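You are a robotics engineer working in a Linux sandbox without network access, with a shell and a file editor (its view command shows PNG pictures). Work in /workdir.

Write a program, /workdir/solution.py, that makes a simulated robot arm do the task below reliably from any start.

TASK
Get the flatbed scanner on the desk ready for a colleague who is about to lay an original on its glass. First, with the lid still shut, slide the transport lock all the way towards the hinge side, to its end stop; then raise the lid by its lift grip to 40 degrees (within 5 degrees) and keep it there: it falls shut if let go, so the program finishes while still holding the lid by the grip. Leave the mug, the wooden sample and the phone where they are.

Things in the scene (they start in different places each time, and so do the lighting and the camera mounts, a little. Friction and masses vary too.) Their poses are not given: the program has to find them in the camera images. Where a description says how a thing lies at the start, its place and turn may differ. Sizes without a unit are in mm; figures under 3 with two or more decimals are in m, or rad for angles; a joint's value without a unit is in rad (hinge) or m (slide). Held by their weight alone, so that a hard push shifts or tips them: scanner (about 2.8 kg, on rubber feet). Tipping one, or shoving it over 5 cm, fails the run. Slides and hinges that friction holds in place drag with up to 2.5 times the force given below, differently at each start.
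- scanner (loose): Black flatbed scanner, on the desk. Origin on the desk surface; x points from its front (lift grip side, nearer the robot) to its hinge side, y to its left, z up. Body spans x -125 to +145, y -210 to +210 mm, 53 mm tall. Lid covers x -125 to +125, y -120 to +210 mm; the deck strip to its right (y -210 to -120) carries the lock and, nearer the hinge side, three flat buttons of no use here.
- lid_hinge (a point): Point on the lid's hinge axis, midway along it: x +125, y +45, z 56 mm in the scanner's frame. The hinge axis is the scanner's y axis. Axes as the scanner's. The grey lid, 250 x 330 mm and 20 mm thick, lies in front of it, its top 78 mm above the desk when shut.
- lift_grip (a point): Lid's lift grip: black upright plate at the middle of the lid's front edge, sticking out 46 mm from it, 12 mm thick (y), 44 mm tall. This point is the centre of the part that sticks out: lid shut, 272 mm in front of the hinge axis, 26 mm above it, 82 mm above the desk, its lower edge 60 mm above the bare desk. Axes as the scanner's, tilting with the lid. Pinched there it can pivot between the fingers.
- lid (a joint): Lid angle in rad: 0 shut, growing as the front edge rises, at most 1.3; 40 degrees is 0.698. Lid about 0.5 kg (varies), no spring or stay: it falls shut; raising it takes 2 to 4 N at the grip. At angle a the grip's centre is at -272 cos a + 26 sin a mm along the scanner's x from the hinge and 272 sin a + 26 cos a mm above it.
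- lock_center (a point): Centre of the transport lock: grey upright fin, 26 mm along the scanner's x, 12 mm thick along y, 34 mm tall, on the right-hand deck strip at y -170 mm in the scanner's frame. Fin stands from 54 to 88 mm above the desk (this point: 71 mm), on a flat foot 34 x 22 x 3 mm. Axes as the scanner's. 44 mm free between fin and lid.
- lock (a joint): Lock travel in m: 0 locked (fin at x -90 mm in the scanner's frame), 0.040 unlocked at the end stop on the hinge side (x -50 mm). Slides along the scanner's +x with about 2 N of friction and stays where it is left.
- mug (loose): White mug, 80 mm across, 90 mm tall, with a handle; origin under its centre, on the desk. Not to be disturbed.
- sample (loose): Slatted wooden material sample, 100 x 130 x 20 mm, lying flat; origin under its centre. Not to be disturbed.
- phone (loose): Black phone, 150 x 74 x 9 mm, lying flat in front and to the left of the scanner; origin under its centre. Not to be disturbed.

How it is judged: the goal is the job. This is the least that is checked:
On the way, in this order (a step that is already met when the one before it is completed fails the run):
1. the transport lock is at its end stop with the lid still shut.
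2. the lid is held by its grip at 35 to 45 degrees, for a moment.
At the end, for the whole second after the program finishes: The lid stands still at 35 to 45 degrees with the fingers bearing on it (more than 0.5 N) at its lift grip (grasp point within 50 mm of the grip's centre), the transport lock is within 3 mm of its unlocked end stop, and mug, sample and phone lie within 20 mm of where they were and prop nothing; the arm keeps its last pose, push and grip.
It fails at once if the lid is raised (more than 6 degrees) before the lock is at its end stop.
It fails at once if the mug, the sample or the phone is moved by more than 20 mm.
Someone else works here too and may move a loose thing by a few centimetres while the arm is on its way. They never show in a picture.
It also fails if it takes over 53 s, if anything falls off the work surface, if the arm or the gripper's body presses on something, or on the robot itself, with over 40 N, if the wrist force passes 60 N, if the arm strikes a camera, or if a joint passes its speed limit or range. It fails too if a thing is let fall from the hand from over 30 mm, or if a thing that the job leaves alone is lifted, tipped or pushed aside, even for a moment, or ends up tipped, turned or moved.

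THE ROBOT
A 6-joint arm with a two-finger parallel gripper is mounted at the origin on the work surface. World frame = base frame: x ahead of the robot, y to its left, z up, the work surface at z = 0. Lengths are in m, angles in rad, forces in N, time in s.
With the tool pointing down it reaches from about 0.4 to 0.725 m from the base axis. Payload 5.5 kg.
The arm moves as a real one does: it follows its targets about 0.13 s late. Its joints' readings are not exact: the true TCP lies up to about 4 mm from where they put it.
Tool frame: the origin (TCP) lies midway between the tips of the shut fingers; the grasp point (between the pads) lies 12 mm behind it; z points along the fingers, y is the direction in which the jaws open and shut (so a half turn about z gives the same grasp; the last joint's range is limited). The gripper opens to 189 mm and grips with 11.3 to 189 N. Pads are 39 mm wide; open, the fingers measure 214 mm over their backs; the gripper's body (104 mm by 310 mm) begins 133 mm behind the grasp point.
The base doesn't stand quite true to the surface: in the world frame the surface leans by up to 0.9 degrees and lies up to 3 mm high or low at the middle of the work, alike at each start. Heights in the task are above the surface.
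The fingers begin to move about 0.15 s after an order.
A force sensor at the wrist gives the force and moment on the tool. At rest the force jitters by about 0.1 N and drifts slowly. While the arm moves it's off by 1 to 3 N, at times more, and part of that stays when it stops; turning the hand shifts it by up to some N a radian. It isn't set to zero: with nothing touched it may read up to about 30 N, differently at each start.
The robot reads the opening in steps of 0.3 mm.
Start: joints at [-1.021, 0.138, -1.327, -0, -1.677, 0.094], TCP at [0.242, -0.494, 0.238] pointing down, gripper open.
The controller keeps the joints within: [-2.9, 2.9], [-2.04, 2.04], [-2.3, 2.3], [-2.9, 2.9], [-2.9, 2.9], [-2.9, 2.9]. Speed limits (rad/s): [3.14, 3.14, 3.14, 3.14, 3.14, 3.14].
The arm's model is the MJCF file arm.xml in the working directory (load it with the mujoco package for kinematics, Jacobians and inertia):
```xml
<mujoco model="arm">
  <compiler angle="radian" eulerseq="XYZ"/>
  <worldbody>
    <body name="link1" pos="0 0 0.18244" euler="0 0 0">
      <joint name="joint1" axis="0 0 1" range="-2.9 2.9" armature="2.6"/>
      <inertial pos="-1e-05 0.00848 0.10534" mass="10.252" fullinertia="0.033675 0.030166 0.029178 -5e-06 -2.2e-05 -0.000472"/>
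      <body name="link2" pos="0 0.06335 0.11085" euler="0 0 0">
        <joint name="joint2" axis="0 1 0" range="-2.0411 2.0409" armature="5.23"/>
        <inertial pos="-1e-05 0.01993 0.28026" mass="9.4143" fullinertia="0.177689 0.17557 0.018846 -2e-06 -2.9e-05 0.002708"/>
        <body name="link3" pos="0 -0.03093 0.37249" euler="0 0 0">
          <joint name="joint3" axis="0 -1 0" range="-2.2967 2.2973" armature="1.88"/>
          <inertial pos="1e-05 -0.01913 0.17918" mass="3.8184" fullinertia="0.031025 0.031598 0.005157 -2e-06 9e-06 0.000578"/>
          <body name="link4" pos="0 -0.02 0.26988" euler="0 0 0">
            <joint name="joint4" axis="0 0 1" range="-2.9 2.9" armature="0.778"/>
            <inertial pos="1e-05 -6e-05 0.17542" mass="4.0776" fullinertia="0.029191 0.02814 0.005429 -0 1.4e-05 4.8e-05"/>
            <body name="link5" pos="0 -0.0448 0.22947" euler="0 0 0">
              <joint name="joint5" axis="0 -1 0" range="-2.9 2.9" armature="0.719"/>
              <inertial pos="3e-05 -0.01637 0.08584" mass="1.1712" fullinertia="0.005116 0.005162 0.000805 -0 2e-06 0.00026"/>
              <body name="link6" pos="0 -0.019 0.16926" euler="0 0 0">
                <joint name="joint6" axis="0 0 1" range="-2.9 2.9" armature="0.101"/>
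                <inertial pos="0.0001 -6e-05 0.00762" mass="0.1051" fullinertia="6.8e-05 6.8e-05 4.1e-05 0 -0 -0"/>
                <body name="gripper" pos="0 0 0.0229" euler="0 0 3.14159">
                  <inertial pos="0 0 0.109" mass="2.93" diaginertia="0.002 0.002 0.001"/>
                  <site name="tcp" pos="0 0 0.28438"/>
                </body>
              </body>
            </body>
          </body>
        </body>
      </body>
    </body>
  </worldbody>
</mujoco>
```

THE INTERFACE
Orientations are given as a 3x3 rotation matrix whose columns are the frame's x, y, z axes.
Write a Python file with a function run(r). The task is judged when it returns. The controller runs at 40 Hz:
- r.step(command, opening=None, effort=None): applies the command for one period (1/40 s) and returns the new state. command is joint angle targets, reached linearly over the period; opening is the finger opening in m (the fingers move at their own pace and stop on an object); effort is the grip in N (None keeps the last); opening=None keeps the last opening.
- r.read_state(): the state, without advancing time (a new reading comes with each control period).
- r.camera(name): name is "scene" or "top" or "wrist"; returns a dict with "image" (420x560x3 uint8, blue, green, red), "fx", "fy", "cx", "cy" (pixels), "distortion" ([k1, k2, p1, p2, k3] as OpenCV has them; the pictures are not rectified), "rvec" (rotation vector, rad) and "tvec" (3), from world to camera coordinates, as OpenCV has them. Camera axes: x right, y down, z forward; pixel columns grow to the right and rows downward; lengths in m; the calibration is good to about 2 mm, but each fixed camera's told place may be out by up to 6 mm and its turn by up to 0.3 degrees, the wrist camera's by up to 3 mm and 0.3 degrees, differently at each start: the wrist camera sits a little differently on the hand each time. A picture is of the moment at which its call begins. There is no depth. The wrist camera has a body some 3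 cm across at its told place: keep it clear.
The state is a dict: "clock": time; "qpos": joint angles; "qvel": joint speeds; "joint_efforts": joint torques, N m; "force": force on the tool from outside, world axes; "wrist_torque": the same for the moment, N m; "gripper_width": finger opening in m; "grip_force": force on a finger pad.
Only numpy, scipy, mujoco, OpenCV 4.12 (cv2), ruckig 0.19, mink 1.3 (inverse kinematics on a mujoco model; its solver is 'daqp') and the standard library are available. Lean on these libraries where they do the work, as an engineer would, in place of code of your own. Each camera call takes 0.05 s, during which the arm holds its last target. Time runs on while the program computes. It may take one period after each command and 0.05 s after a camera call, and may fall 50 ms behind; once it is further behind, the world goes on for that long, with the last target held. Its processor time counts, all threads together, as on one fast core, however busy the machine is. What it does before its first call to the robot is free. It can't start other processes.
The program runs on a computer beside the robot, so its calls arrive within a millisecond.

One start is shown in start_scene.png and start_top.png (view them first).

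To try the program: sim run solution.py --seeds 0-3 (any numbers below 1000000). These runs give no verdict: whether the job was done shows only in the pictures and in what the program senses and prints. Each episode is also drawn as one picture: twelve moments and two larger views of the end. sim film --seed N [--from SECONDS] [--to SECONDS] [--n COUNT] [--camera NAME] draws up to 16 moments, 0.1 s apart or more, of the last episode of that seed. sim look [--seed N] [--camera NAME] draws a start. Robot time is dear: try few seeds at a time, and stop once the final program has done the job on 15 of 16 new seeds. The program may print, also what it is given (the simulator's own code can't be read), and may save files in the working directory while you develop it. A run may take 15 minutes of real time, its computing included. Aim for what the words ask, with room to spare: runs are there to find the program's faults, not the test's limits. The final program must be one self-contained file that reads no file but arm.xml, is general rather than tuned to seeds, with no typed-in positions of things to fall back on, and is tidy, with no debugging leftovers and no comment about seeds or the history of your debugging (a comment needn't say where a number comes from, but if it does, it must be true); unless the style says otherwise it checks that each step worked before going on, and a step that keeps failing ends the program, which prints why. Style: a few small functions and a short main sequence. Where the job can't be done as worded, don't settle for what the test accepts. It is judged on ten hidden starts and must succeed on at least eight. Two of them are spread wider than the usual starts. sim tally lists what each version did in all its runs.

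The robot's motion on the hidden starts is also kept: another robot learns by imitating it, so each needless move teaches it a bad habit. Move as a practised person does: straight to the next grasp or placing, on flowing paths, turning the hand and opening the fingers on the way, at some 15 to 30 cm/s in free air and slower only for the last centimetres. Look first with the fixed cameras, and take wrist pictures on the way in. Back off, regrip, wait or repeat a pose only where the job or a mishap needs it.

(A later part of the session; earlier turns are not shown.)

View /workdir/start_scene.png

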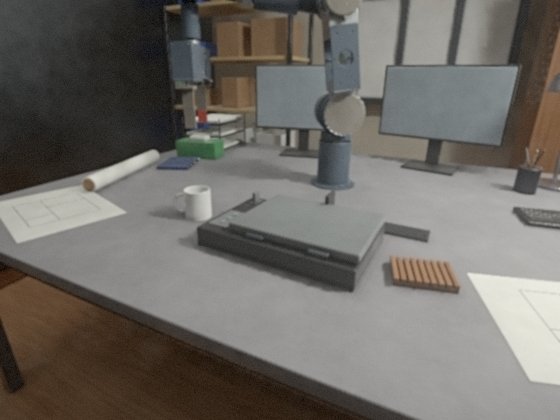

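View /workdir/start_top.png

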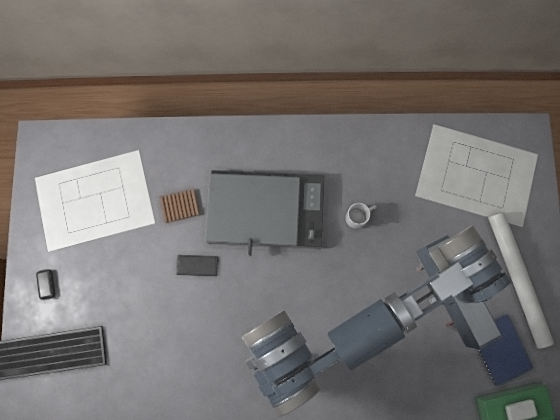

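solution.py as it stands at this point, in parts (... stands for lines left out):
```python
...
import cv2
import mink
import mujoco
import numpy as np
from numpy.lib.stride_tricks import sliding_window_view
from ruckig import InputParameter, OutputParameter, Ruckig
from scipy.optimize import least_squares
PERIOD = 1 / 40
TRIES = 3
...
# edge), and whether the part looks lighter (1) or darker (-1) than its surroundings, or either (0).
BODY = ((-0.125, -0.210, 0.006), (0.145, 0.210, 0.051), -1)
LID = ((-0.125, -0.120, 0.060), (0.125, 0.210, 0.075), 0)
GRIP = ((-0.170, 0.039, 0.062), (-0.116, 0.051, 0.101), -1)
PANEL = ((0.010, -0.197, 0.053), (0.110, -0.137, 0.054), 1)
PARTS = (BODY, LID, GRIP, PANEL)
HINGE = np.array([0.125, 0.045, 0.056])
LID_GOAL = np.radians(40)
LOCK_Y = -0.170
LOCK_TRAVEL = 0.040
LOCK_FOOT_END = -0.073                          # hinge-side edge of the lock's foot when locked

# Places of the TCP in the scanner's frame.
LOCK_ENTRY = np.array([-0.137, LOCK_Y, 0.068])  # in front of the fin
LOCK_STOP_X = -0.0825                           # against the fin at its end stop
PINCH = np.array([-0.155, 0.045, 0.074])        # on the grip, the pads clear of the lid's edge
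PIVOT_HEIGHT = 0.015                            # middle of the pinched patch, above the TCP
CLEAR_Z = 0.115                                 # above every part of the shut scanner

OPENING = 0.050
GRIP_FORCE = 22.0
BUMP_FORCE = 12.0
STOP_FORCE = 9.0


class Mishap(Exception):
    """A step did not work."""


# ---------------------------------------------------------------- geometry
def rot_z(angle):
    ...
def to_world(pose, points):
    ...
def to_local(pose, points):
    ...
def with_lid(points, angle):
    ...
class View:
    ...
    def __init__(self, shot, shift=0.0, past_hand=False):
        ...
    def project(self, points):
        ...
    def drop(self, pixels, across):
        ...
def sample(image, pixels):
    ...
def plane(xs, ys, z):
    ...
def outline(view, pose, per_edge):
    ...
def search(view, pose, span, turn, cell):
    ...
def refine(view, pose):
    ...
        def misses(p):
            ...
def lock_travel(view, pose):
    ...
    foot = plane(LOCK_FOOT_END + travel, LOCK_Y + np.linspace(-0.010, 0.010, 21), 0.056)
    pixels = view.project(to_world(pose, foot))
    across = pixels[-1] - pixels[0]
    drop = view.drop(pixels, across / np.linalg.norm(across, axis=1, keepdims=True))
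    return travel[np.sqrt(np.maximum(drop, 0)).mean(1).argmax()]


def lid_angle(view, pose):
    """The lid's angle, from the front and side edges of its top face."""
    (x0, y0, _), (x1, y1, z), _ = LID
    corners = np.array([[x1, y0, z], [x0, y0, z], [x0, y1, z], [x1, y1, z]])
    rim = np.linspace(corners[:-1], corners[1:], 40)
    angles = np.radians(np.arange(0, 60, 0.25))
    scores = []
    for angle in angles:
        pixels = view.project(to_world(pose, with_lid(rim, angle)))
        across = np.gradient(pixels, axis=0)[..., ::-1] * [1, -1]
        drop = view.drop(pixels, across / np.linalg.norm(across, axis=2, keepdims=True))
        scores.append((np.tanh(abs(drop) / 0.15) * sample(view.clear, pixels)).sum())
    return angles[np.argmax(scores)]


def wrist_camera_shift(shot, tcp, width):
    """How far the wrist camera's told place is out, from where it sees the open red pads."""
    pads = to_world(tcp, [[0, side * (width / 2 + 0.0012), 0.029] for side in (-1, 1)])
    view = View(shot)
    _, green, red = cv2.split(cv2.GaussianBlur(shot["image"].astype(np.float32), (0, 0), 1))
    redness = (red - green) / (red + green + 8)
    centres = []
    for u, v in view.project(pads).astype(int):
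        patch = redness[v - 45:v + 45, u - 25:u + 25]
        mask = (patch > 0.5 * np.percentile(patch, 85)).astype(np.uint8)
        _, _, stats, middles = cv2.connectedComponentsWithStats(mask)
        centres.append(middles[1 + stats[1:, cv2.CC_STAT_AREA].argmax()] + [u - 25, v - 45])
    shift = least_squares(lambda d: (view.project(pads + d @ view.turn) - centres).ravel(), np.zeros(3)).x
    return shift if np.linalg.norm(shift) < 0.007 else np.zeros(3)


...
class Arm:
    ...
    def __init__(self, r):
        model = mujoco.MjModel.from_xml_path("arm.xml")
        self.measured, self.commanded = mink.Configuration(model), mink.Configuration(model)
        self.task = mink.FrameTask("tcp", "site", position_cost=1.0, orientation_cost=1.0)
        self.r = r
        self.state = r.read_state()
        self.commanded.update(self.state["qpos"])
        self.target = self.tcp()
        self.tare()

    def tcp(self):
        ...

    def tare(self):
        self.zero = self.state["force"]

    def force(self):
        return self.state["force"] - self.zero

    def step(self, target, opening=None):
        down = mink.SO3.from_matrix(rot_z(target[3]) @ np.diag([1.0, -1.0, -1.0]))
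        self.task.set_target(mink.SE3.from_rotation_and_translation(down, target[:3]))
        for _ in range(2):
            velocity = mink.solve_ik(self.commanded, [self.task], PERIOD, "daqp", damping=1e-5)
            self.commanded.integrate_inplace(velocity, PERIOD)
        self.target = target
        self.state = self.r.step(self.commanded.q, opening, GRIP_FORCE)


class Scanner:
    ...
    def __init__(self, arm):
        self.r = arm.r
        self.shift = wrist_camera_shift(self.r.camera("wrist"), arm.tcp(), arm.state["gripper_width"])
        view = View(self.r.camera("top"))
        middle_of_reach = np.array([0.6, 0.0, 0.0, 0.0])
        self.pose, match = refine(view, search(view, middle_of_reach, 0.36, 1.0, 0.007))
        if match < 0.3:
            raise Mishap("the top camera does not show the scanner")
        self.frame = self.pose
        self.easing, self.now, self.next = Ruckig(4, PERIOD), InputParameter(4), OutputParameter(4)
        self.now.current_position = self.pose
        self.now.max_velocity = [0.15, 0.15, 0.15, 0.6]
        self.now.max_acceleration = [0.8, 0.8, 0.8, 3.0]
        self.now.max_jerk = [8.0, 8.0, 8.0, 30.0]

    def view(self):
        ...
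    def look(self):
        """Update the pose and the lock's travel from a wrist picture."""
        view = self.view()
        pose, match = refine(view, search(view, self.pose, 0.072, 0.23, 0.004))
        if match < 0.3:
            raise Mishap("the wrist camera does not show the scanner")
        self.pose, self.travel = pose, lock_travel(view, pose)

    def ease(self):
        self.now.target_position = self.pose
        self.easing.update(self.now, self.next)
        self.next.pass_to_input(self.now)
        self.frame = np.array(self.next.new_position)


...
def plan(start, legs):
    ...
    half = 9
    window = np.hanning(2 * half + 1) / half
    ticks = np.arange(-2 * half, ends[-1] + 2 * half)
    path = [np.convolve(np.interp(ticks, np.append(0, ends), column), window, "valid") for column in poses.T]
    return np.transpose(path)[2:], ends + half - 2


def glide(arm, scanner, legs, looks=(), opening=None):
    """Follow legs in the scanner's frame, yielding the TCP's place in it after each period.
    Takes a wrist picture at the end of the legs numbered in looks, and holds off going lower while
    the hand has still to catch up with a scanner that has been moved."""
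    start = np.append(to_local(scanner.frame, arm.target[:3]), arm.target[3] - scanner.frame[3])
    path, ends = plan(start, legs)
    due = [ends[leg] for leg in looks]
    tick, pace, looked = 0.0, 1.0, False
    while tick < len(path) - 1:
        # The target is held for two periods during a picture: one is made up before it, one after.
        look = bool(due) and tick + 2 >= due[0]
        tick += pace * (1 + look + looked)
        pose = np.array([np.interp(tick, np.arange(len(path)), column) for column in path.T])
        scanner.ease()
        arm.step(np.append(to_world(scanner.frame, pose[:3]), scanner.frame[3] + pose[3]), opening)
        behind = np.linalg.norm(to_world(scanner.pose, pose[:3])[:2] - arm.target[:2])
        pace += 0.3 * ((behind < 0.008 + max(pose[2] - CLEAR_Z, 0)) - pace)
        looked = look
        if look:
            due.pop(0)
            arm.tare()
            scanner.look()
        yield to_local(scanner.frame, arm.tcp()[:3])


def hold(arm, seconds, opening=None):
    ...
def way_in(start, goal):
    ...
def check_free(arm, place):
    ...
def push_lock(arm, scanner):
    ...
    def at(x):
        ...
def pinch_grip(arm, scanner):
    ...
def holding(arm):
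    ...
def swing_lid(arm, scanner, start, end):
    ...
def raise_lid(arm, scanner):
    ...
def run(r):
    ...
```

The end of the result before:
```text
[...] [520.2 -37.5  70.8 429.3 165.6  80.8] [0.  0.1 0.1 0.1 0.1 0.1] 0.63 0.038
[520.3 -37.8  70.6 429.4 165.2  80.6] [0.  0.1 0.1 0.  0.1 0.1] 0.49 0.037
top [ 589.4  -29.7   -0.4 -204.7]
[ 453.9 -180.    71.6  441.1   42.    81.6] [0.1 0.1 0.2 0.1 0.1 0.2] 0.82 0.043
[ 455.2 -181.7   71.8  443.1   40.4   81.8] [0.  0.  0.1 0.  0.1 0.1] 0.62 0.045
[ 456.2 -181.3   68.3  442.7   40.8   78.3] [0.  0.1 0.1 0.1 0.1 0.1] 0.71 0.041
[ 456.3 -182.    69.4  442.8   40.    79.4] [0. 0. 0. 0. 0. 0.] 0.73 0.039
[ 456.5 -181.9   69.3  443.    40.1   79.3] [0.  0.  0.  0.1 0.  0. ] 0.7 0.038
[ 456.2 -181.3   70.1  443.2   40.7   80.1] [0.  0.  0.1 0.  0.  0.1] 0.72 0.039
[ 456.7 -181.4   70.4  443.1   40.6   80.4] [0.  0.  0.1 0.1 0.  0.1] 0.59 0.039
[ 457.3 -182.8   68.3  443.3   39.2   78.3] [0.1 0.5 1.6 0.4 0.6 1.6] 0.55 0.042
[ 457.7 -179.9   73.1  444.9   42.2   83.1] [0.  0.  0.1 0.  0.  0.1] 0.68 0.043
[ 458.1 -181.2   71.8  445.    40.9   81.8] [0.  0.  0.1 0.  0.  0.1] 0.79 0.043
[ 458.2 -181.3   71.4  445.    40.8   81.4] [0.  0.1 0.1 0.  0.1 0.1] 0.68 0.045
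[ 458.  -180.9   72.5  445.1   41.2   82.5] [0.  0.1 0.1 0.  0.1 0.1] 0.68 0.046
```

```bash
cd /workdir; cat > dev/tail.py <<'E'

import pickle, os, time as _t
_run = run
class Proxy:
    def __init__(s, r): s.r=r; s.log=[]; s.pics=[]
    def read_state(s): return s.r.read_state()
    def step(s,q,opening=None,effort=None):
        st=s.r.step(q,opening,effort); s.log.append((np.array(q),opening,st)); return st
    def camera(s,n):
        c=s.r.camera(n); s.pics.append((n,s.log[-1][2] if s.log else s.r.read_state(),c)); return c
_look=Scanner.look
def look(self):
    try: _look(self)
    finally: self.r.poses.append(self.pose); print('look',round(self.r.log[-1][2]['clock'],2),np.round(self.pose*1000,1),getattr(self,'travel',None))
Scanner.look=look
def run(r):
    p=Proxy(r); p.poses=[]
    try: _run(p)
    finally:
        for _ in range(20): p.step(p.log[-1][0])
        p.camera('scene'); p.camera('wrist')
        name=f"data/r_{int(_t.time())%100000}_{p.poses[0][0]*1000:.0f}_{p.poses[0][1]*1000:.0f}.pkl"
        pickle.dump(dict(log=p.log,pics=p.pics,poses=p.poses),open(name,'wb')); print(name)
E
cat > dev/plot.py <<'E'
import sys;sys.path.insert(0,'.');sys.path.insert(0,'dev')
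import pickle,cap2
from solution import *
def panel(t,Y,title,lo=None,hi=None):
    W,H=1500,230;im=np.full((H,W,3),255,np.uint8);Y=np.array(Y);lo=Y.min() if lo is None else lo;hi=Y.max() if hi is None else hi
    X=60+(t/t[-1]*(W-70));f=lambda y:H-15-(y-lo)/(hi-lo)*(H-30)
    for s in range(int(t[-1])+1): x=int(60+s/t[-1]*(W-70));cv2.line(im,(x,0),(x,H),(220,)*3);cv2.putText(im,str(s),(x,H-2),0,.4,(0,0,0))
    for y in np.linspace(lo,hi,7): cv2.line(im,(60,int(f(y))),(W,int(f(y))),(220,)*3);cv2.putText(im,f'{y:.3g}',(2,int(f(y))),0,.4,(0,0,0))
    for y,c in zip(Y,[(0,0,255),(0,160,0),(255,0,0),(0,0,0)]): cv2.polylines(im,[np.c_[X,f(y)].astype(np.int32)],False,c,1,cv2.LINE_AA)
    cv2.putText(im,title,(70,14),0,.5,(0,0,0));return im
def load(f):
    d=pickle.load(open(f,'rb'));L=d['log'];pose=d['poses'][1 if len(d['poses'])>1 else 0]
    t=np.array([s['clock'] for _,_,s in L]);P=to_local(pose,[cap2.fk(s['qpos'])[0] for _,_,s in L]);C=to_local(pose,[cap2.fk(q)[0] for q,_,s in L])
    F=np.array([s['force'] for _,_,s in L])@rot_z(pose[3]);F-=F[np.argmax(P[:,2]<.125)]
    return d,t,P,C,F,np.array([[s['gripper_width']*1000,s['grip_force']] for _,_,s in L])
if __name__=='__main__':
    d,t,P,C,F,G=load(sys.argv[1])
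    v=np.r_[0,np.linalg.norm(np.diff(P,axis=0),axis=1)/np.diff(t)]
    cv2.imwrite('pics/plot.png',np.vstack([panel(t,P.T*1000,'tcp xyz',-200,280),panel(t,[v],'speed',0,.36),panel(t,F.T,'force',-24,12),panel(t,G.T,'width, grip',0,60)]))
E
cat solution.py dev/tail.py > dev/logged.py; sim run dev/logged.py --seeds 0-1
```

```text
seed 0: ran (11.23 s, 0.48 s of it while the program computed)
  peaks (forces smoothed over 0.04 s; joint_speed as a share of its limit): {'wrist_N': 10.38, 'joint_speed': 0.23}
  printed:
    look 1.9 [ 545.6   11.6    3.4 -225.4] 0.008
    look 2.48 [ 545.4   12.4   -1.7 -210.3] 0.0075
    look 5.88 [ 547.9   10.1   -2.3 -205. ] 0.03900000000000001
    look 6.33 [ 550.    11.4    1.4 -210.6] 0.039999999999999994
    38.5 0.039999999999999994
    data/r_23546_546_12.pkl
seed 1: stopped at 7.00 s: the program stopped with an error, or used up its computing time (7.0 s, 0.47 s of it while the program computed)
  peaks (forces smoothed over 0.04 s; joint_speed as a share of its limit): {'wrist_N': 8.24, 'joint_speed': 0.19}
  printed:
    Traceback (most recent call last):
      File "/workdir/dev/logged.py", line 440, in run
        try: _run(p)
             ~~~~^^^
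      File "/workdir/dev/logged.py", line 420, in run
        push_lock(arm, scanner)
        ~~~~~~~~~^^^^^^^^^^^^^^
      File "/workdir/dev/logged.py", line 377, in push_lock
        raise Mishap("the lock's end stop was not felt")
    program.Mishap: the lock's end stop was not felt
    look 2.4 [577.7 152.1  -4.4 169.4] 0.0045000000000000005
    look 2.92 [579.5 143.5   0.6 160. ] 0.0055
    data/r_23544_578_152.pkl
seed 0 drawn, picture: /workdir/pics/film_17_0.png
seed 1 drawn, picture: /workdir/pics/film_17_1.png
2 run
```

```bash
cd /workdir; python3 dev/plot.py data/r_23546_546_12.pkl; cat > dev/push.py <<'E'
import sys;sys.path.insert(0,'dev')
from plot import *
np.set_printoptions(precision=1,suppress=True,linewidth=150)
for f in sys.argv[1:]:
    d,t,P,C,F,G=load(f);print(f)
    for i in range(len(t)):
        if P[i,2]<.075 and P[i,1]<-.15 and (i%2==0): print(round(t[i],2),P[i]*1000,C[i]*1000,F[i])
E
python3 dev/push.py data/r_2354*
```

View /workdir/pics/plot.png

View /workdir/pics/film_17_0.png

```text
data/r_23544_578_152.pkl
3.55 [-134.8 -169.2   72.9] [-130.9 -170.    68.2] [-0.9 -1.1 -2.1]
3.6 [-133.7 -169.4   70.2] [-128.5 -170.    68. ] [ 0.1 -1.6 -1.1]
3.65 [-133.6 -169.4   67.4] [-126. -170.   68.] [-0.  -1.6 -0.5]
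3.7 [-133.8 -169.3   64.9] [-123.5 -170.    68. ] [-2.9 -1.4 -3.5]
3.75 [-132.1 -169.6   64.2] [-121. -170.   68.] [-1.  -1.1 -2. ]
3.8 [-129.  -170.1   64.5] [-118.5 -170.    68. ] [-0.5 -1.3 -0.9]
3.85 [-125.7 -170.6   65.2] [-116. -170.   68.] [-0.3 -1.2 -0.6]
3.9 [-122.4 -170.9   65.8] [-113.5 -170.    68. ] [-1.1 -1.6 -0.2]
3.95 [-119.2 -171.    66.4] [-111. -170.   68.] [-1.1 -1.7 -0.8]
4.0 [-116.1 -171.    66.8] [-108.5 -170.    68. ] [-0.8 -1.3 -0.7]
4.05 [-113.4 -170.9   66.9] [-106. -170.   68.] [-5.9 -2.8 -2. ]
4.1 [-110.7 -170.8   66.9] [-103.5 -170.    68. ] [-5.4 -4.4 -3.5]
4.15 [-107.9 -170.7   67. ] [-101. -170.   68.] [-4.8 -4.4 -3.2]
4.2 [-105.2 -170.7   67.1] [ -98.5 -170.    68. ] [-5.2 -4.6 -3.5]
4.25 [-102.6 -170.6   67.1] [ -96. -170.   68.] [-5.2 -4.9 -3.8]
4.3 [ -99.9 -170.6   67.1] [ -93.6 -170.    68. ] [-5.  -4.2 -3.4]
4.35 [ -97.3 -170.6   67.1] [ -91.2 -170.    68. ] [-5.2 -4.2 -3.4]
4.4 [ -94.7 -170.6   67.1] [ -89.2 -170.    68. ] [-5.1 -4.1 -3.1]
4.45 [ -92.2 -170.7   67.1] [ -87.6 -170.    68. ] [-5.1 -4.4 -3.6]
4.5 [ -90.  -170.6   67.1] [ -86.5 -170.    68. ] [-4.5 -3.8 -3.5]
4.55 [ -88.  -170.6   67.2] [ -85.7 -170.    68. ] [-4.1 -3.2 -4.1]
4.6 [ -86.7 -170.5   67.4] [ -85.2 -170.    68. ] [-4.3 -3.5 -3.8]
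4.65 [ -85.9 -170.3   67.5] [ -84.8 -170.    68. ] [-4.7 -3.9 -3.5]
4.7 [ -85.3 -170.3   67.7] [ -84.4 -170.    68. ] [-5.  -3.7 -4.1]
4.75 [ -84.8 -170.2   67.8] [ -84. -170.   68.] [-4.7 -3.2 -3.6]
4.8 [ -84.4 -170.1   67.8] [ -83.6 -170.    68. ] [-4.7 -3.3 -3.6]
4.85 [ -84.  -170.1   67.9] [ -83.2 -170.    68. ] [-4.7 -3.5 -3.7]
4.9 [ -83.6 -170.    67.9] [ -82.8 -170.    68. ] [-5.  -3.6 -3.5]
4.95 [ -83.2 -170.    68. ] [ -82.4 -170.    68. ] [-5.  -3.9 -3.6]
5.0 [ -82.8 -170.    68. ] [ -82. -170.   68.] [-5.1 -4.  -3.6]
5.05 [ -82.5 -170.    68. ] [ -81.6 -170.    68. ] [-5.1 -3.9 -3.7]
5.1 [ -82.1 -170.    68. ] [ -81.2 -170.    68. ] [-4.8 -3.6 -3.9]
5.15 [ -81.7 -170.    68. ] [ -80.8 -170.    68. ] [-4.8 -3.9 -3.5]
5.2 [ -81.3 -170.    68. ] [ -80.4 -170.    68. ] [-4.9 -3.7 -3.7]
5.25 [ -81.3 -170.    68. ] [ -80. -170.   68.] [-8.  -4.2 -1.3]
5.3 [ -81.1 -170.    68. ] [ -79.6 -170.    68. ] [-8.5 -4.1 -0.4]
5.35 [ -80.7 -170.    68. ] [ -79.2 -170.    68. ] [-7.9 -3.6 -1.2]
5.4 [ -80.3 -169.9   68. ] [ -78.8 -170.    68. ] [-8.  -3.5 -1.1]
5.45 [ -79.8 -169.9   68. ] [ -78.4 -170.    68. ] [-8.1 -3.4 -1.1]
5.5 [ -79.4 -169.9   68. ] [ -78. -170.   68.] [-8.  -3.4 -1.1]
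5.55 [ -78.9 -169.9   68. ] [ -77.6 -170.    68. ] [-7.8 -3.1 -1.1]
5.6 [ -78.5 -169.9   68. ] [ -77.2 -170.    68. ] [-8.2 -2.8 -1.3]
5.65 [ -78.1 -169.9   68. ] [ -76.8 -170.    68. ] [-8.1 -3.  -1.6]
5.7 [ -77.7 -169.9   68. ] [ -76.4 -170.    68. ] [-7.3 -3.1 -1.7]
5.75 [ -77.4 -169.9   68. ] [ -76. -170.   68.] [-8.3 -3.1 -1.1]
5.8 [ -77.1 -169.9   68. ] [ -75.6 -170.    68. ] [-8.3 -3.3 -1.1]
5.85 [ -76.7 -169.9   68. ] [ -75.2 -170.    68. ] [-8.2 -3.1 -1.3]
5.9 [ -76.3 -169.9   68. ] [ -74.8 -170.    68. ] [-8.2 -2.9 -1.3]
5.95 [ -75.9 -169.9   68. ] [ -74.4 -170.    68. ] [-8.4 -2.8 -1.5]
6.0 [ -75.5 -169.9   68. ] [ -74. -170.   68.] [-8.8 -3.2 -1.2]
6.05 [ -75.1 -169.9   68. ] [ -73.6 -170.    68. ] [-8.1 -3.  -1.3]
6.1 [ -74.7 -169.9   68. ] [ -73.3 -170.    68. ] [-8.2 -2.8 -1.3]
6.15 [ -74.3 -169.9   68. ] [ -73. -170.   68.] [-8.1 -2.8 -1.5]
6.2 [ -73.9 -169.9   68. ] [ -72.7 -170.    68. ] [-8.2 -2.7 -1.4]
6.25 [ -73.6 -169.9   68. ] [ -72.6 -170.    68. ] [-8.1 -2.7 -1.3]
6.3 [ -73.3 -169.9   68. ] [ -72.5 -170.    68. ] [-8.1 -2.9 -1.7]
6.35 [ -73.2 -169.9   68. ] [ -72.5 -170.    68. ] [-8.3 -2.9 -1.8]
6.4 [ -73.1 -169.9   68. ] [ -72.5 -170.    68. ] [-8.3 -2.8 -1.5]
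6.45 [ -73.  -169.9   68. ] [ -72.5 -170.    68. ] [-8.3 -2.9 -1.6]
6.5 [ -73.  -169.9   68. ] [ -72.5 -170.    68. ] [-8.3 -2.9 -1.6]
6.55 [ -73.  -169.9   68. ] [ -72.5 -170.    68. ] [-8.2 -2.8 -1.6]
6.6 [ -73.  -169.9   68. ] [ -72.5 -170.    68. ] [-8.1 -2.7 -1.7]
6.65 [ -73.  -169.9   68. ] [ -72.5 -170.    68. ] [-8.3 -2.7 -1.6]
6.7 [ -73.  -169.9   68. ] [ -72.5 -170.    68. ] [-8.3 -2.8 -1.6]
6.75 [ -73.  -169.9   68. ] [ -72.5 -170.    68. ] [-8.2 -2.7 -1.6]
6.8 [ -73.  -169.9   68. ] [ -72.5 -170.    68. ] [-8.3 -2.8 -1.8]
6.85 [ -73.  -169.9   68. ] [ -72.5 -170.    68. ] [-8.2 -2.8 -1.5]
6.9 [ -73.  -169.9   68. ] [ -72.5 -170.    68. ] [-8.3 -2.8 -1.6]
data/r_23546_546_12.pkl
3.11 [-134.6 -170.    73. ] [-130.6 -170.    68.2] [-0.1 -1.1 -1.9]
3.16 [-133.4 -170.    70.4] [-128.2 -170.    68. ] [ 0.4 -1.9 -0.9]
3.21 [-133.  -170.    67.7] [-125.7 -170.    68. ] [ 0.6 -2.2 -0.3]
3.26 [-133.1 -170.    65.2] [-123.2 -170.    68. ] [-1.4 -1.6 -2.6]
3.31 [-131.5 -170.    64.3] [-120.7 -170.    68. ] [-0.9 -2.  -1.9]
3.36 [-128.5 -169.9   64.6] [-118.2 -170.    68. ] [-0.4 -2.4 -1. ]
3.41 [-125.1 -169.9   65.2] [-115.7 -170.    68. ] [-0.5 -2.1 -0.4]
3.46 [-121.8 -169.8   65.8] [-113.2 -170.    68. ] [-0.1 -1.5 -0. ]
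3.51 [-118.6 -169.8   66.3] [-110.7 -170.    68. ] [ 0.3 -1.4 -0.7]
3.56 [-115.6 -169.7   66.7] [-108.2 -170.    68. ] [ 0.3 -2.2 -0.6]
3.61 [-112.8 -169.6   67.1] [-105.7 -170.    68. ] [-3.4 -2.1 -0.6]
3.66 [-110.7 -169.6   67.1] [-103.2 -170.    68. ] [-4.3 -4.  -1.8]
3.71 [-108.3 -169.6   67.1] [-100.7 -170.    68. ] [-4.5 -5.  -2.6]
3.76 [-105.5 -169.5   67.2] [ -98.2 -170.    68. ] [-4.  -4.2 -3.3]
3.81 [-102.7 -169.5   67.3] [ -95.7 -170.    68. ] [-3.9 -4.2 -4.1]
3.86 [-100.  -169.4   67.4] [ -93.2 -170.    68. ] [-4.1 -3.8 -3.8]
3.91 [ -97.3 -169.4   67.5] [ -91. -170.   68.] [-3.8 -3.4 -4.3]
3.96 [ -94.7 -169.3   67.6] [ -89. -170.   68.] [-4.2 -3.3 -3.8]
4.01 [ -92.3 -169.3   67.7] [ -87.5 -170.    68. ] [-3.9 -3.1 -3.8]
4.06 [ -90.2 -169.2   67.8] [ -86.4 -170.    68. ] [-3.7 -3.5 -3.5]
4.11 [ -88.4 -169.2   67.9] [ -85.7 -170.    68. ] [-3.4 -3.1 -3.5]
4.16 [ -87.2 -169.3   67.9] [ -85.2 -170.    68. ] [-3.4 -2.2 -4.7]
4.21 [ -86.3 -169.4   67.9] [ -84.8 -170.    68. ] [-3.5 -0.2 -4.3]
4.26 [ -85.6 -169.4   67.9] [ -84.4 -170.    68. ] [-3.3  0.1 -3.9]
4.31 [ -85.  -169.5   68. ] [ -84. -170.   68.] [-3.6  0.7 -4. ]
4.36 [ -84.5 -169.6   68. ] [ -83.6 -170.    68. ] [-3.9  1.  -4. ]
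4.41 [ -84.1 -169.6   68. ] [ -83.2 -170.    68. ] [-4.   1.5 -3.7]
4.46 [ -83.7 -169.7   68.1] [ -82.8 -170.    68. ] [-3.7  1.5 -3.4]
4.51 [ -83.2 -169.7   68.1] [ -82.4 -170.    68. ] [-3.8  1.5 -3.2]
4.56 [ -82.8 -169.7   68.1] [ -82. -170.   68.] [-3.7  1.8 -3.1]
4.61 [ -82.4 -169.8   68.1] [ -81.6 -170.    68. ] [-4.   1.8 -3.1]
4.66 [ -82.  -169.8   68.1] [ -81.2 -170.    68. ] [-3.9  1.6 -3.1]
4.71 [ -81.6 -169.8   68.1] [ -80.8 -170.    68. ] [-4.   1.6 -3. ]
4.76 [ -81.2 -169.8   68.1] [ -80.4 -170.    68. ] [-4.   1.5 -3.3]
4.81 [ -81.  -169.8   68. ] [ -80. -170.   68.] [-7.7  0.5 -0.6]
4.86 [ -80.6 -169.9   68. ] [ -79.6 -170.    68. ] [-8.2 -0.8  0.5]
4.91 [ -80.3 -169.9   68. ] [ -79.2 -170.    68. ] [-8.4 -1.4  0.6]
4.96 [ -79.9 -170.    68. ] [ -78.8 -170.    68. ] [-8.8 -1.8  0.8]
5.01 [ -79.6 -170.    68. ] [ -78.9 -170.    68.3] [-8.6 -2.4  0.6]
5.06 [ -79.3 -170.    68.1] [ -79.2 -170.    69.3] [-7.7 -2.5 -1.7]
5.11 [ -79.  -170.    68.2] [ -80.  -170.    71.8] [-6.  -2.4 -6.2]
5.16 [ -78.5 -169.9   68.7] [ -81.3 -170.    76.1] [-5.9  2.4 -2.8]
5.21 [ -77.9 -170.    70.3] [ -83.3 -170.    82.2] [ 2.3 -0.7 -3.4]
5.26 [ -79.  -170.    74.1] [ -85.7 -169.9   89.6] [ 1.6 -3.2 -2.5]
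```

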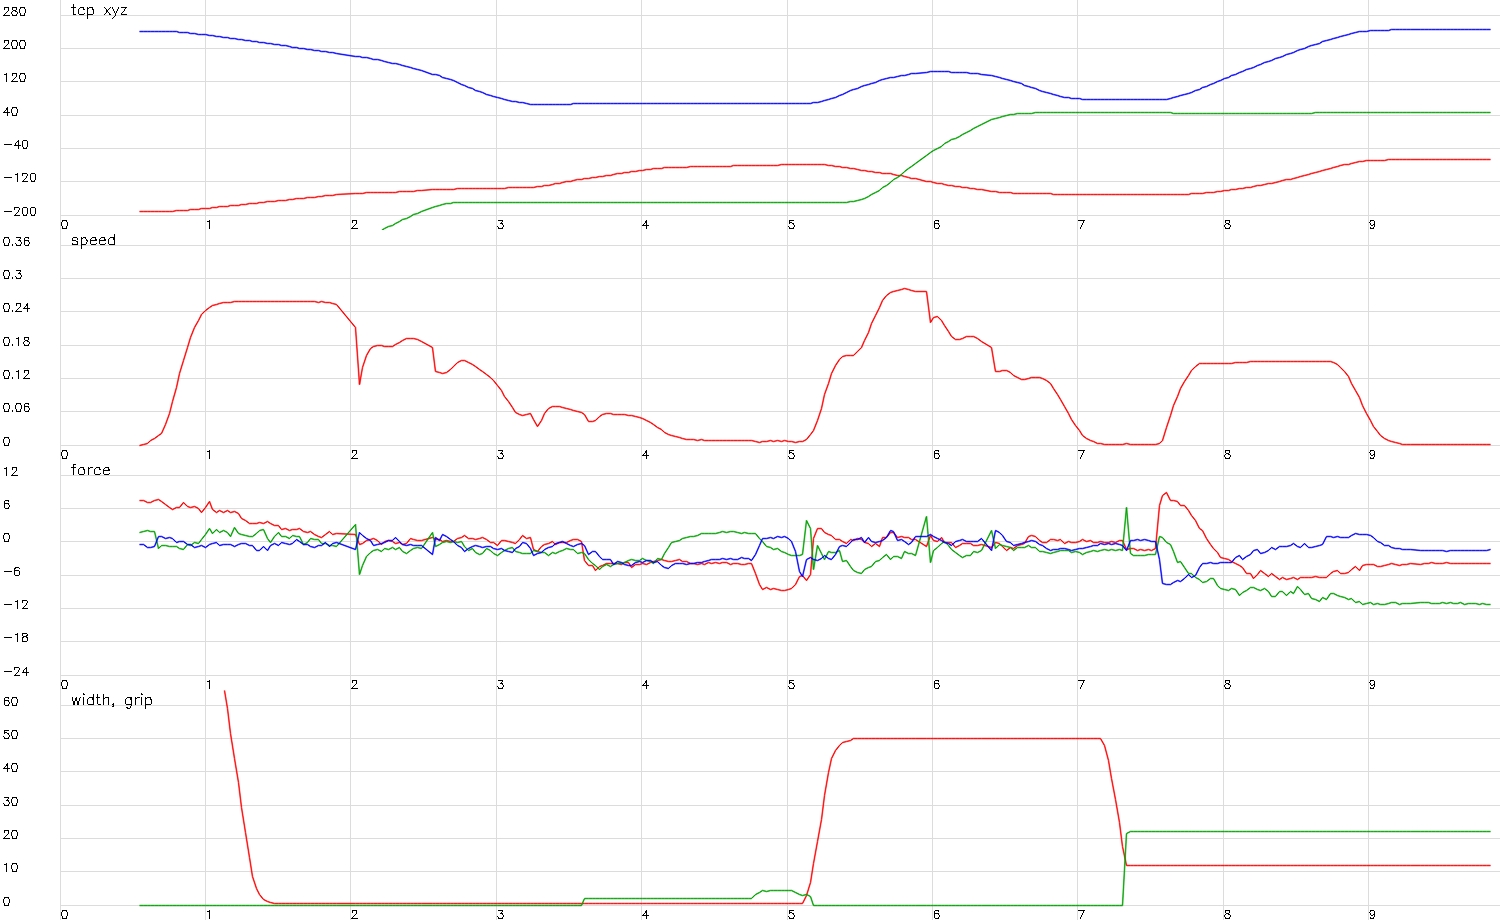

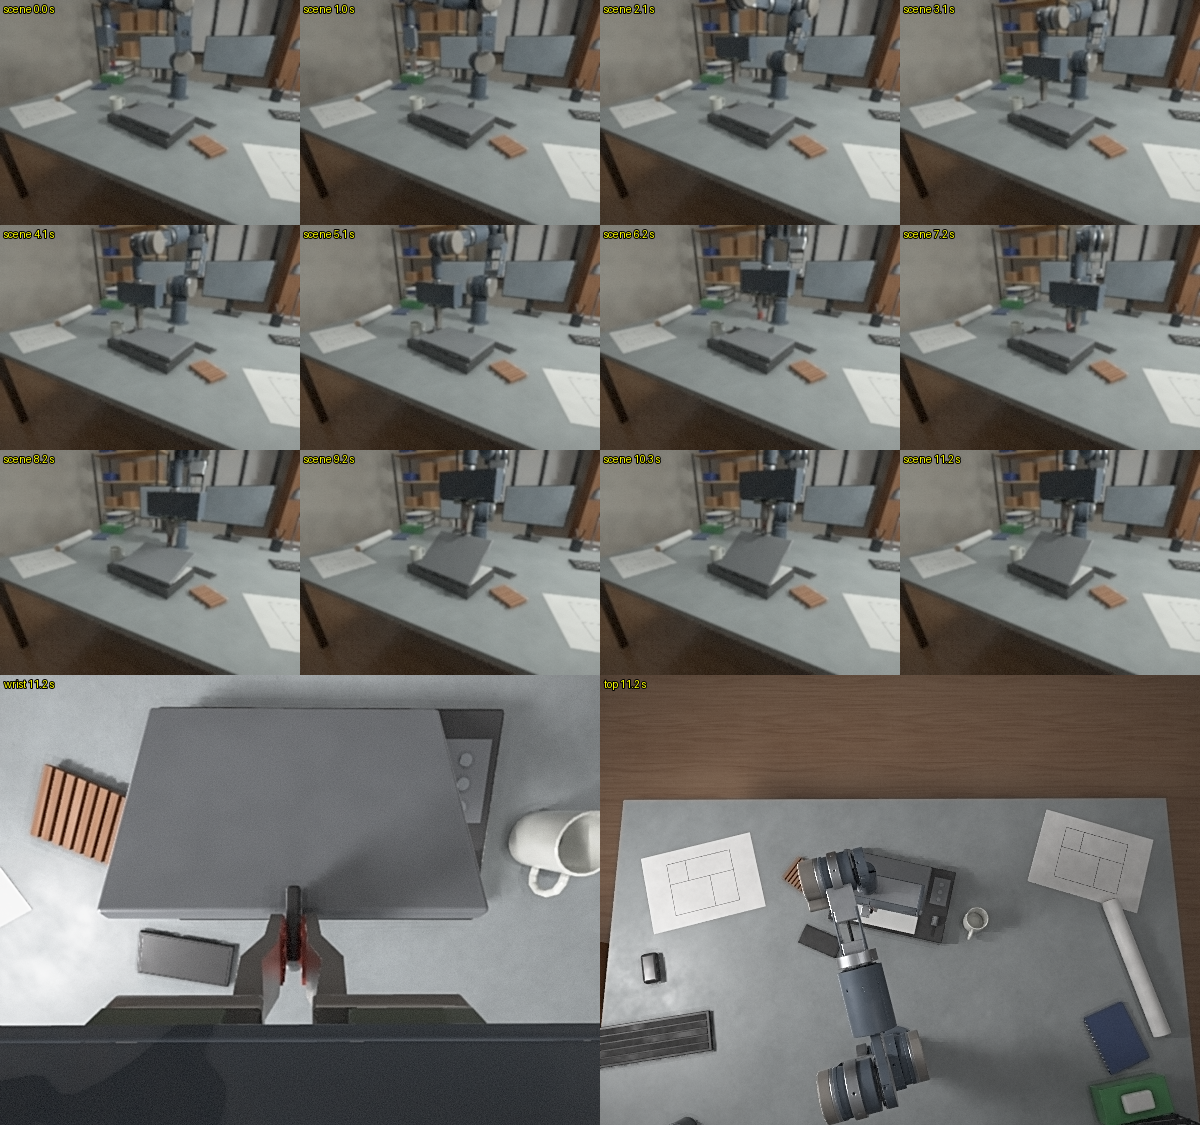

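```bash
cd /workdir; cat > dev/t5.py <<'E'
import sys;sys.path.insert(0,'dev')
from plot import *
from scipy import signal
d,t,P,C,F,G=load('data/r_23546_546_12.pkl')
pose=d['poses'][-1]
# scene camera: pose from the first... overlay lid at several angles
ims=[]
for n,s,c in d['pics'][-2:]:
    v=View(c,0,n=='wrist');print(n,np.degrees(lid_angle(v,pose)))
    k=5 if n=='scene' else 2
    im=cv2.resize(np.clip(c['image']*1.4,0,255).astype(np.uint8),None,fx=k,fy=k,interpolation=cv2.INTER_CUBIC)
    for a,col in((35,(255,0,0)),(40,(0,255,0)),(45,(0,0,255))):
        cs=np.array([[.125,-.12,.077],[-.125,-.12,.077],[-.125,.21,.077],[.125,.21,.077]]);rim=np.linspace(cs[:-1],cs[1:],25).reshape(-1,3)
        for u in v.project(to_world(pose,with_lid(rim,np.radians(a)))):cv2.circle(im,tuple(((u+.5)*k).astype(int)),1,col,-1)
    ims.append(im[500:1400,850:1970] if n=='scene' else im[:600])
cv2.imwrite('pics/z.png',np.vstack(ims))
# response of joint 1
L=d['log'];Q=np.array([q for q,_,_ in L]);A=np.array([s['qpos'] for _,_,s in L]);V=np.array([s['qvel'] for _,_,s in L])
for i in range(len(t)):
    if 1.8<t[i]<2.3 or 5.8<t[i]<6.2: print(round(t[i],3),round((Q[i,0]-Q[i-1,0])*40,3),round(V[i,0],3))
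E
python3 dev/t5.py
```

View /workdir/pics/z.png

```text
scene 39.0
wrist 38.0
1.825 0.594 0.597
1.85 0.582 0.597
1.875 0.567 0.596
1.9 1.079 0.594
2.033 0.996 0.256
2.058 0.454 0.289
2.083 0.423 0.352
2.108 0.403 0.388
2.133 0.391 0.404
2.158 0.387 0.408
2.183 0.39 0.406
2.208 0.397 0.403
2.233 0.408 0.401
2.258 0.426 0.401
2.283 0.44 0.404
5.808 0.647 0.652
5.833 0.634 0.654
5.858 0.618 0.652
5.883 1.177 0.649
5.958 1.093 0.551
5.983 0.498 0.541
6.008 0.454 0.559
6.033 0.427 0.551
6.058 0.416 0.53
6.083 0.418 0.505
6.108 0.438 0.481
6.133 0.465 0.465
6.158 0.476 0.459
6.183 0.473 0.459
```

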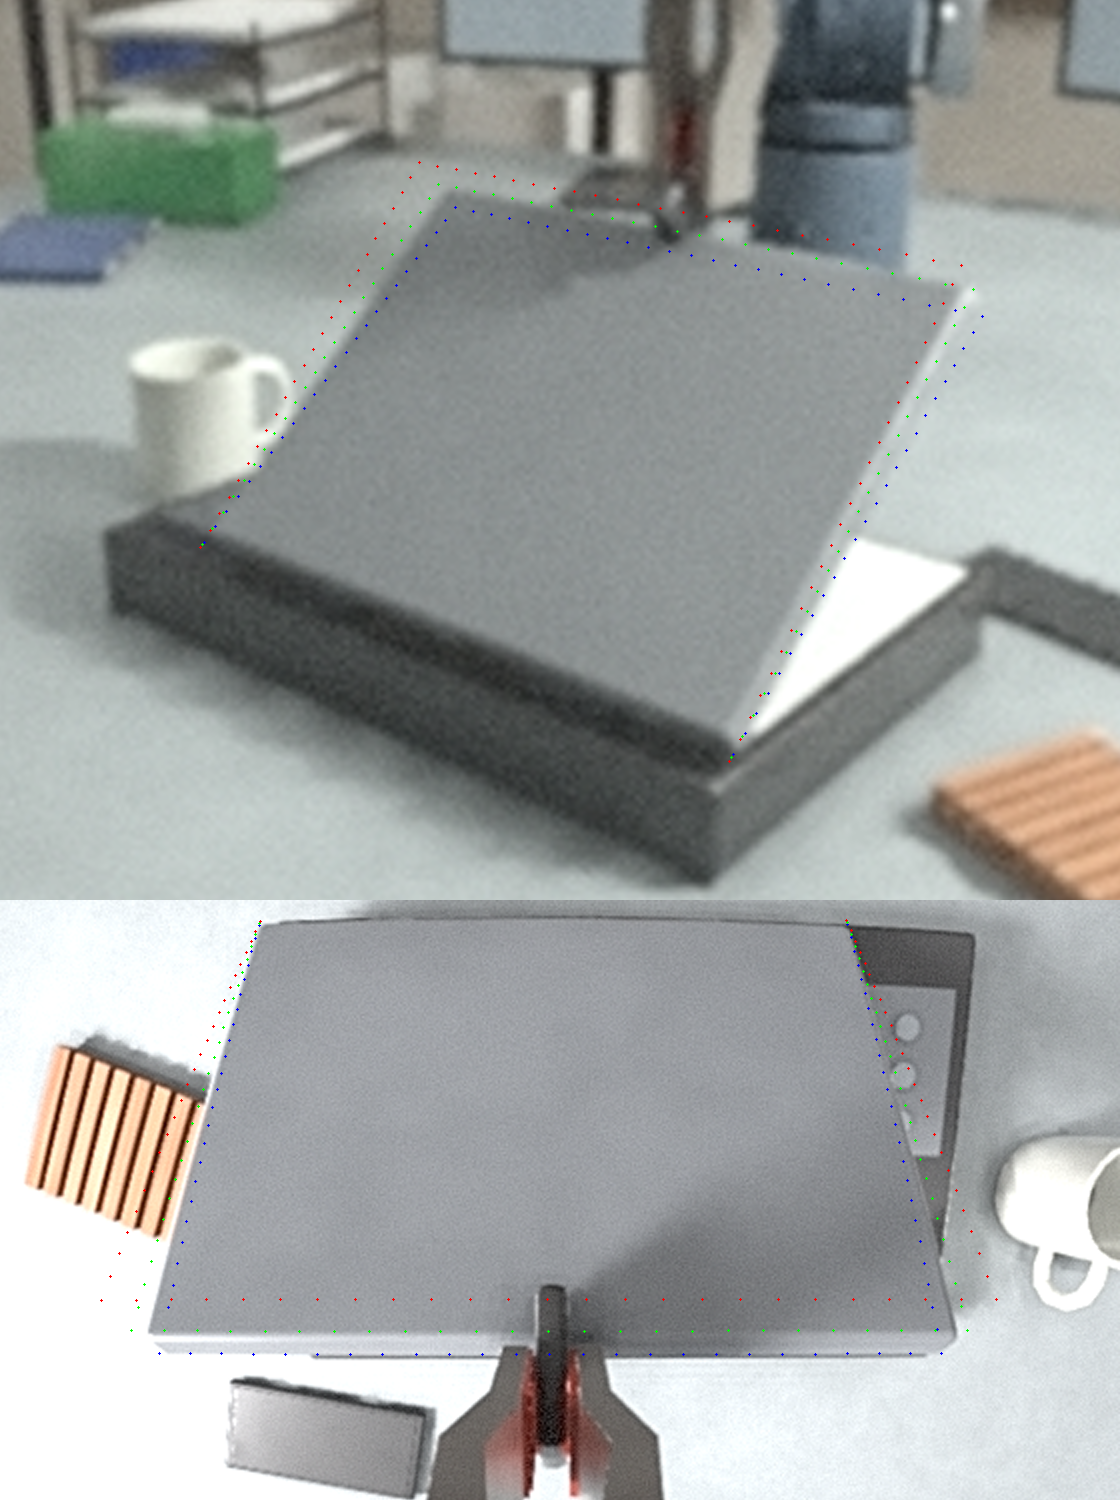

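```bash
cd /workdir; python3 - <<'E'
s=open('solution.py').read()
a=s.index("def lid_angle");b=s.index("def wrist_camera_shift")
s=s[:a]+'''def lid_angle(view, pose):
    """The angle of the raised lid: the mean of those that best fit its left and its right edge."""
    (x0, y0, _), (x1, y1, z), _ = LID
    sides = np.linspace([[x0, y0, z], [x0, y1, z]], [[x1, y0, z], [x1, y1, z]], 60)[2:40]
    angles = LID_GOAL + np.radians(np.arange(-10, 10, 0.25))
    scores = []
    for angle in angles:
        pixels = view.project(to_world(pose, with_lid(sides, angle)))
        across = (pixels[-1] - pixels[0])[:, ::-1] * [1, -1]
        drop = view.drop(pixels, across / np.linalg.norm(across, axis=1, keepdims=True))
        scores.append(np.tanh(abs(drop) / 0.15).sum(0))
    return angles[np.argmax(scores, 0)].mean()


'''+s[b:]
s=s.replace("""        self.target = self.tcp()
        self.tare()
""","""        self.target = self.tcp()
        self.opening = self.state["gripper_width"]
        self.tare()
""")
s=s.replace("def step(self, target, opening=None):","def step(self, target):").replace("self.commanded.q, opening, GRIP_FORCE","self.commanded.q, self.opening, GRIP_FORCE")
s=s.replace("        self.frame = self.pose\n","        self.frame = self.pose\n        self.travel = 0.0\n")
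s=s.replace("0.072, 0.23, 0.004","0.080, 0.23, 0.004")
s=s.replace("looks=(), opening=None):","looks=()):").replace("scanner.frame[3] + pose[3]), opening)","scanner.frame[3] + pose[3]))")
a=s.index("def hold(")
s=s[:a]+'''def here(arm, scanner):
    return to_local(scanner.frame, arm.target[:3])


def way_in(start, goal):
    """Two legs that sweep from start to just above the goal, staying over everything on the desk."""
    back = (start - goal)[:2]
    back *= 0.09 / max(np.linalg.norm(back), 0.2)
    return [(np.append(goal[:2] + back, CLEAR_Z + 0.035), 0.28), (np.append(goal[:2], CLEAR_Z + 0.012), 0.2)]


def check_free(arm, place):
    if place[2] < CLEAR_Z and np.linalg.norm(arm.force()) > BUMP_FORCE:
        raise Mishap("the fingers bumped into something")


def back_off(arm, scanner):
    """After a mishap, let go and rise to where the wrist camera has a good view."""
    if arm.state["gripper_width"] > 0.006:
        arm.opening = OPENING
        for _ in range(round(0.35 / PERIOD)):
            arm.step(arm.target)
    scanner.pose = scanner.frame
    start = here(arm, scanner)
    for _ in glide(arm, scanner, [(np.array([start[0] - 0.01, start[1], max(start[2], 0.19)]), 0.15)]):
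        pass


# ---------------------------------------------------------------- the job

def push_lock(arm, scanner):
    """Come down in front of the fin with the fingers shut and push it to its end stop. The scanner
    slides under little more force than the lock, so the stop is felt as a step in the force."""
    def short_of_stop(distance):
        return np.array([LOCK_STOP_X - distance, *LOCK_ENTRY[1:]])

    arm.opening = 0.0
    legs = way_in(here(arm, scanner), LOCK_ENTRY)
    legs += [(LOCK_ENTRY, 0.12), (short_of_stop(0.003), 0.05), (short_of_stop(-0.004), 0.008)]
    pushes = []
    for place in glide(arm, scanner, legs, looks=(0, 1)):
        check_free(arm, place)
        pushes.append(-(arm.force() @ rot_z(scanner.frame[3]))[0])
        if np.linalg.norm(place - short_of_stop(0)) < 0.004 and pushes[-1] > np.median(pushes[-10:]) + STOP_STEP:
            break
    arm.target = arm.tcp()
    scanner.travel = LOCK_TRAVEL                # until the next picture shows otherwise


def pinch_grip(arm, scanner):
    """Swing over to the lift grip, seeing on the way that the lock is open, and pinch it."""
    x, y, z = here(arm, scanner)
    risen = np.array([x - 0.022, y, max(z, CLEAR_Z)])
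    legs = [(np.array([x - 0.010, y, z + 0.004]), 0.1), (risen, 0.2), *way_in(risen, PINCH), (PINCH, 0.12)]
    for place in glide(arm, scanner, legs, looks=(2, 3)):
        if place[2] > LOCK_ENTRY[2] + 0.004:
            arm.opening = OPENING
        if place[1] > 0:
            check_free(arm, place)
            if not scanner.unlocked():
                raise Mishap(f"the lock is {(LOCK_TRAVEL - scanner.travel) * 1000:.0f} mm short of its end stop")
    arm.opening = 0.0
    for _ in range(round(1.0 / PERIOD)):
        arm.step(arm.target)
        if arm.state["grip_force"] > 0.8 * GRIP_FORCE:
            break
        if arm.state["gripper_width"] > 0.9 * OPENING:
            arm.tare()
    if not holding(arm):
        raise Mishap("the fingers did not close on the grip")


def holding(arm):
    return abs(arm.state["gripper_width"] - GRIP_THICKNESS) < 0.004


def swing_lid(arm, scanner, start, end):
    """Carry the pinched grip round the hinge from one angle to another, then let the arm settle.
    Force across the arc means that the hinge is not quite where it was seen, so the hand gives way."""
    pivot = np.array([0, 0, PIVOT_HEIGHT])
    legs = [(with_lid(PINCH + pivot, angle) - pivot, 0.15) for angle in np.linspace(start, end, 17)[1:]]
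    for place in glide(arm, scanner, legs):
        if not holding(arm):
            raise Mishap("the grip slipped from the fingers")
        along = rot_z(scanner.frame[3]) @ np.cross([0, 1, 0], place + pivot - HINGE)
        across = arm.force() - along * (arm.force() @ along) / (along @ along)
        scanner.pose = scanner.pose + np.append(YIELD * PERIOD * across, 0)
    for _ in range(round(0.2 / PERIOD)):
        arm.step(arm.target)


def raise_lid(arm, scanner):
    """Raise the lid, and make up for any slip that the wrist camera then shows. Returns its angle."""
    swung, short = 0.0, LID_GOAL + LID_CREEP
    for _ in range(TRIES):
        swing_lid(arm, scanner, swung, swung + short)
        swung += short
        angle = lid_angle(scanner.view(), scanner.pose)
        short = LID_GOAL - angle
        if abs(short) < LID_TOLERANCE:
            break
    return angle


def run(r):
    cv2.setNumThreads(1)
    arm = Arm(r)
    try:
        scanner = Scanner(arm)
    except Mishap as why:
        print(f"Stopped: {why}.")
        return
    for _ in range(TRIES):
        try:
            if not scanner.unlocked():
                push_lock(arm, scanner)
            pinch_grip(arm, scanner)
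            angle = raise_lid(arm, scanner)
        except Mishap as why:
            print(f"Backing off: {why}.")
            back_off(arm, scanner)
        else:
            verdict = "Done" if abs(angle - LID_GOAL) < LID_TOLERANCE else "Stopped, the lid will not go to its angle"
            print(f"{verdict}: lock seen at {scanner.travel * 1000:.1f} mm, lid held at {np.degrees(angle):.1f} degrees.")
            return
    print(f"Stopped: {TRIES} tries have failed.")
'''
s=s.replace('''    def ease(self):''','''    def unlocked(self):
        return self.travel > LOCK_TRAVEL - 0.0022

    def ease(self):''')
s=s.replace("LOCK_STOP_X = -0.0825 ","LOCK_STOP_X = -0.0812 ")
s=s.replace("""STOP_FORCE = 9.0
""","""STOP_STEP = 1.8                                 # rise over the sliding force that marks the end stop
YIELD = 0.0003                                  # m/s of giving way per N
""")
s=s.replace("LID_GOAL = np.radians(40)\n","GRIP_THICKNESS = 0.012\nLID_GOAL = np.radians(40)\nLID_TOLERANCE = np.radians(2.5)\nLID_CREEP = np.radians(1.0)                     # lost as the grip pivots between the pads\n")
open('solution.py','w').write(s)
t=open('dev/tail.py').read()
t=t.replace("    try: _look(self)\n","    t0=_t.process_time()\n    try: _look(self)\n").replace("getattr(self,'travel',None))","round(self.travel*1000,1),'cpu',round(_t.process_time()-t0,3))")
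open('dev/tail.py','w').write(t)
E
mkdir -p old; mv data/r_* old/; cat solution.py dev/tail.py > dev/logged.py; sim run dev/logged.py --seeds 1-4
```

```text
seed 1: ran (12.18 s, 0.53 s of it while the program computed)
  peaks (forces smoothed over 0.04 s; joint_speed as a share of its limit): {'wrist_N': 10.74, 'joint_speed': 0.19}
  printed:
    look 2.36 [ 5.736e+02  1.570e+02 -4.000e-01  1.586e+02] 0.0 cpu 0.394
    Backing off: the wrist camera does not show the scanner.
    look 3.54 [ 5.796e+02  1.443e+02 -5.000e-01  1.591e+02] 5.5 cpu 0.087
    look 3.79 [5.798e+02 1.435e+02 4.000e-01 1.593e+02] 5.5 cpu 0.08
    look 6.79 [5.801e+02 1.431e+02 3.000e-01 1.635e+02] 40.0 cpu 0.046
    look 7.27 [ 5.818e+02  1.432e+02 -2.000e-01  1.629e+02] 40.0 cpu 0.048
    Done: lock seen at 40.0 mm, lid held at 40.4 degrees.
    data/r_23677_574_157.pkl
seed 2: ran (10.78 s, 0.48 s of it while the program computed)
  peaks (forces smoothed over 0.04 s; joint_speed as a share of its limit): {'wrist_N': 11.74, 'joint_speed': 0.2}
  printed:
    look 1.86 [ 578.9  -30.6    1.6 -201.4] 10.0 cpu 0.398
    look 2.36 [ 5.797e+02 -3.100e+01  1.000e-01 -1.987e+02] 9.5 cpu 0.046
    look 5.46 [ 581.3  -31.7    0.6 -193.9] 39.5 cpu 0.063
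    look 5.93 [ 582.5  -31.5    1.5 -196.2] 40.0 cpu 0.06
    Done: lock seen at 40.0 mm, lid held at 39.8 degrees.
    data/r_23679_579_-31.pkl
seed 3: ran (10.81 s, 0.38 s of it while the program computed)
  peaks (forces smoothed over 0.04 s; joint_speed as a share of its limit): {'wrist_N': 12.67, 'joint_speed': 0.21}
  printed:
    look 1.8 [ 576.7    1.5    2.3 -187.2] 9.5 cpu 0.402
    look 2.33 [ 577.8    1.7    0.9 -185.8] 9.5 cpu 0.084
    look 5.48 [ 579.5    1.     0.7 -180.5] 40.0 cpu 0.08
    look 5.96 [ 580.8    1.6    1.  -180.6] 40.5 cpu 0.048
    Done: lock seen at 40.5 mm, lid held at 39.2 degrees.
    data/r_23677_577_1.pkl
seed 4: ran (10.81 s, 0.46 s of it while the program computed)
  peaks (forces smoothed over 0.04 s; joint_speed as a share of its limit): {'wrist_N': 11.94, 'joint_speed': 0.21}
  printed:
    look 1.91 [ 566.9   12.5    2.  -293.4] 13.5 cpu 0.397
    look 2.43 [ 566.8   12.6   -1.1 -280.5] 13.0 cpu 0.095
    look 5.48 [ 569.9   10.9   -3.3 -284.8] 39.0 cpu 0.048
    look 5.96 [ 570.6   12.3    0.7 -282.5] 40.0 cpu 0.046
    Done: lock seen at 40.0 mm, lid held at 39.9 degrees.
    data/r_23677_567_12.pkl
seed 1 drawn, picture: /workdir/pics/film_21_1.png
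seed 2 drawn, picture: /workdir/pics/film_21_2.png
seed 3 drawn, picture: /workdir/pics/film_21_3.png
seed 4 drawn, picture: /workdir/pics/film_21_4.png
4 run
```

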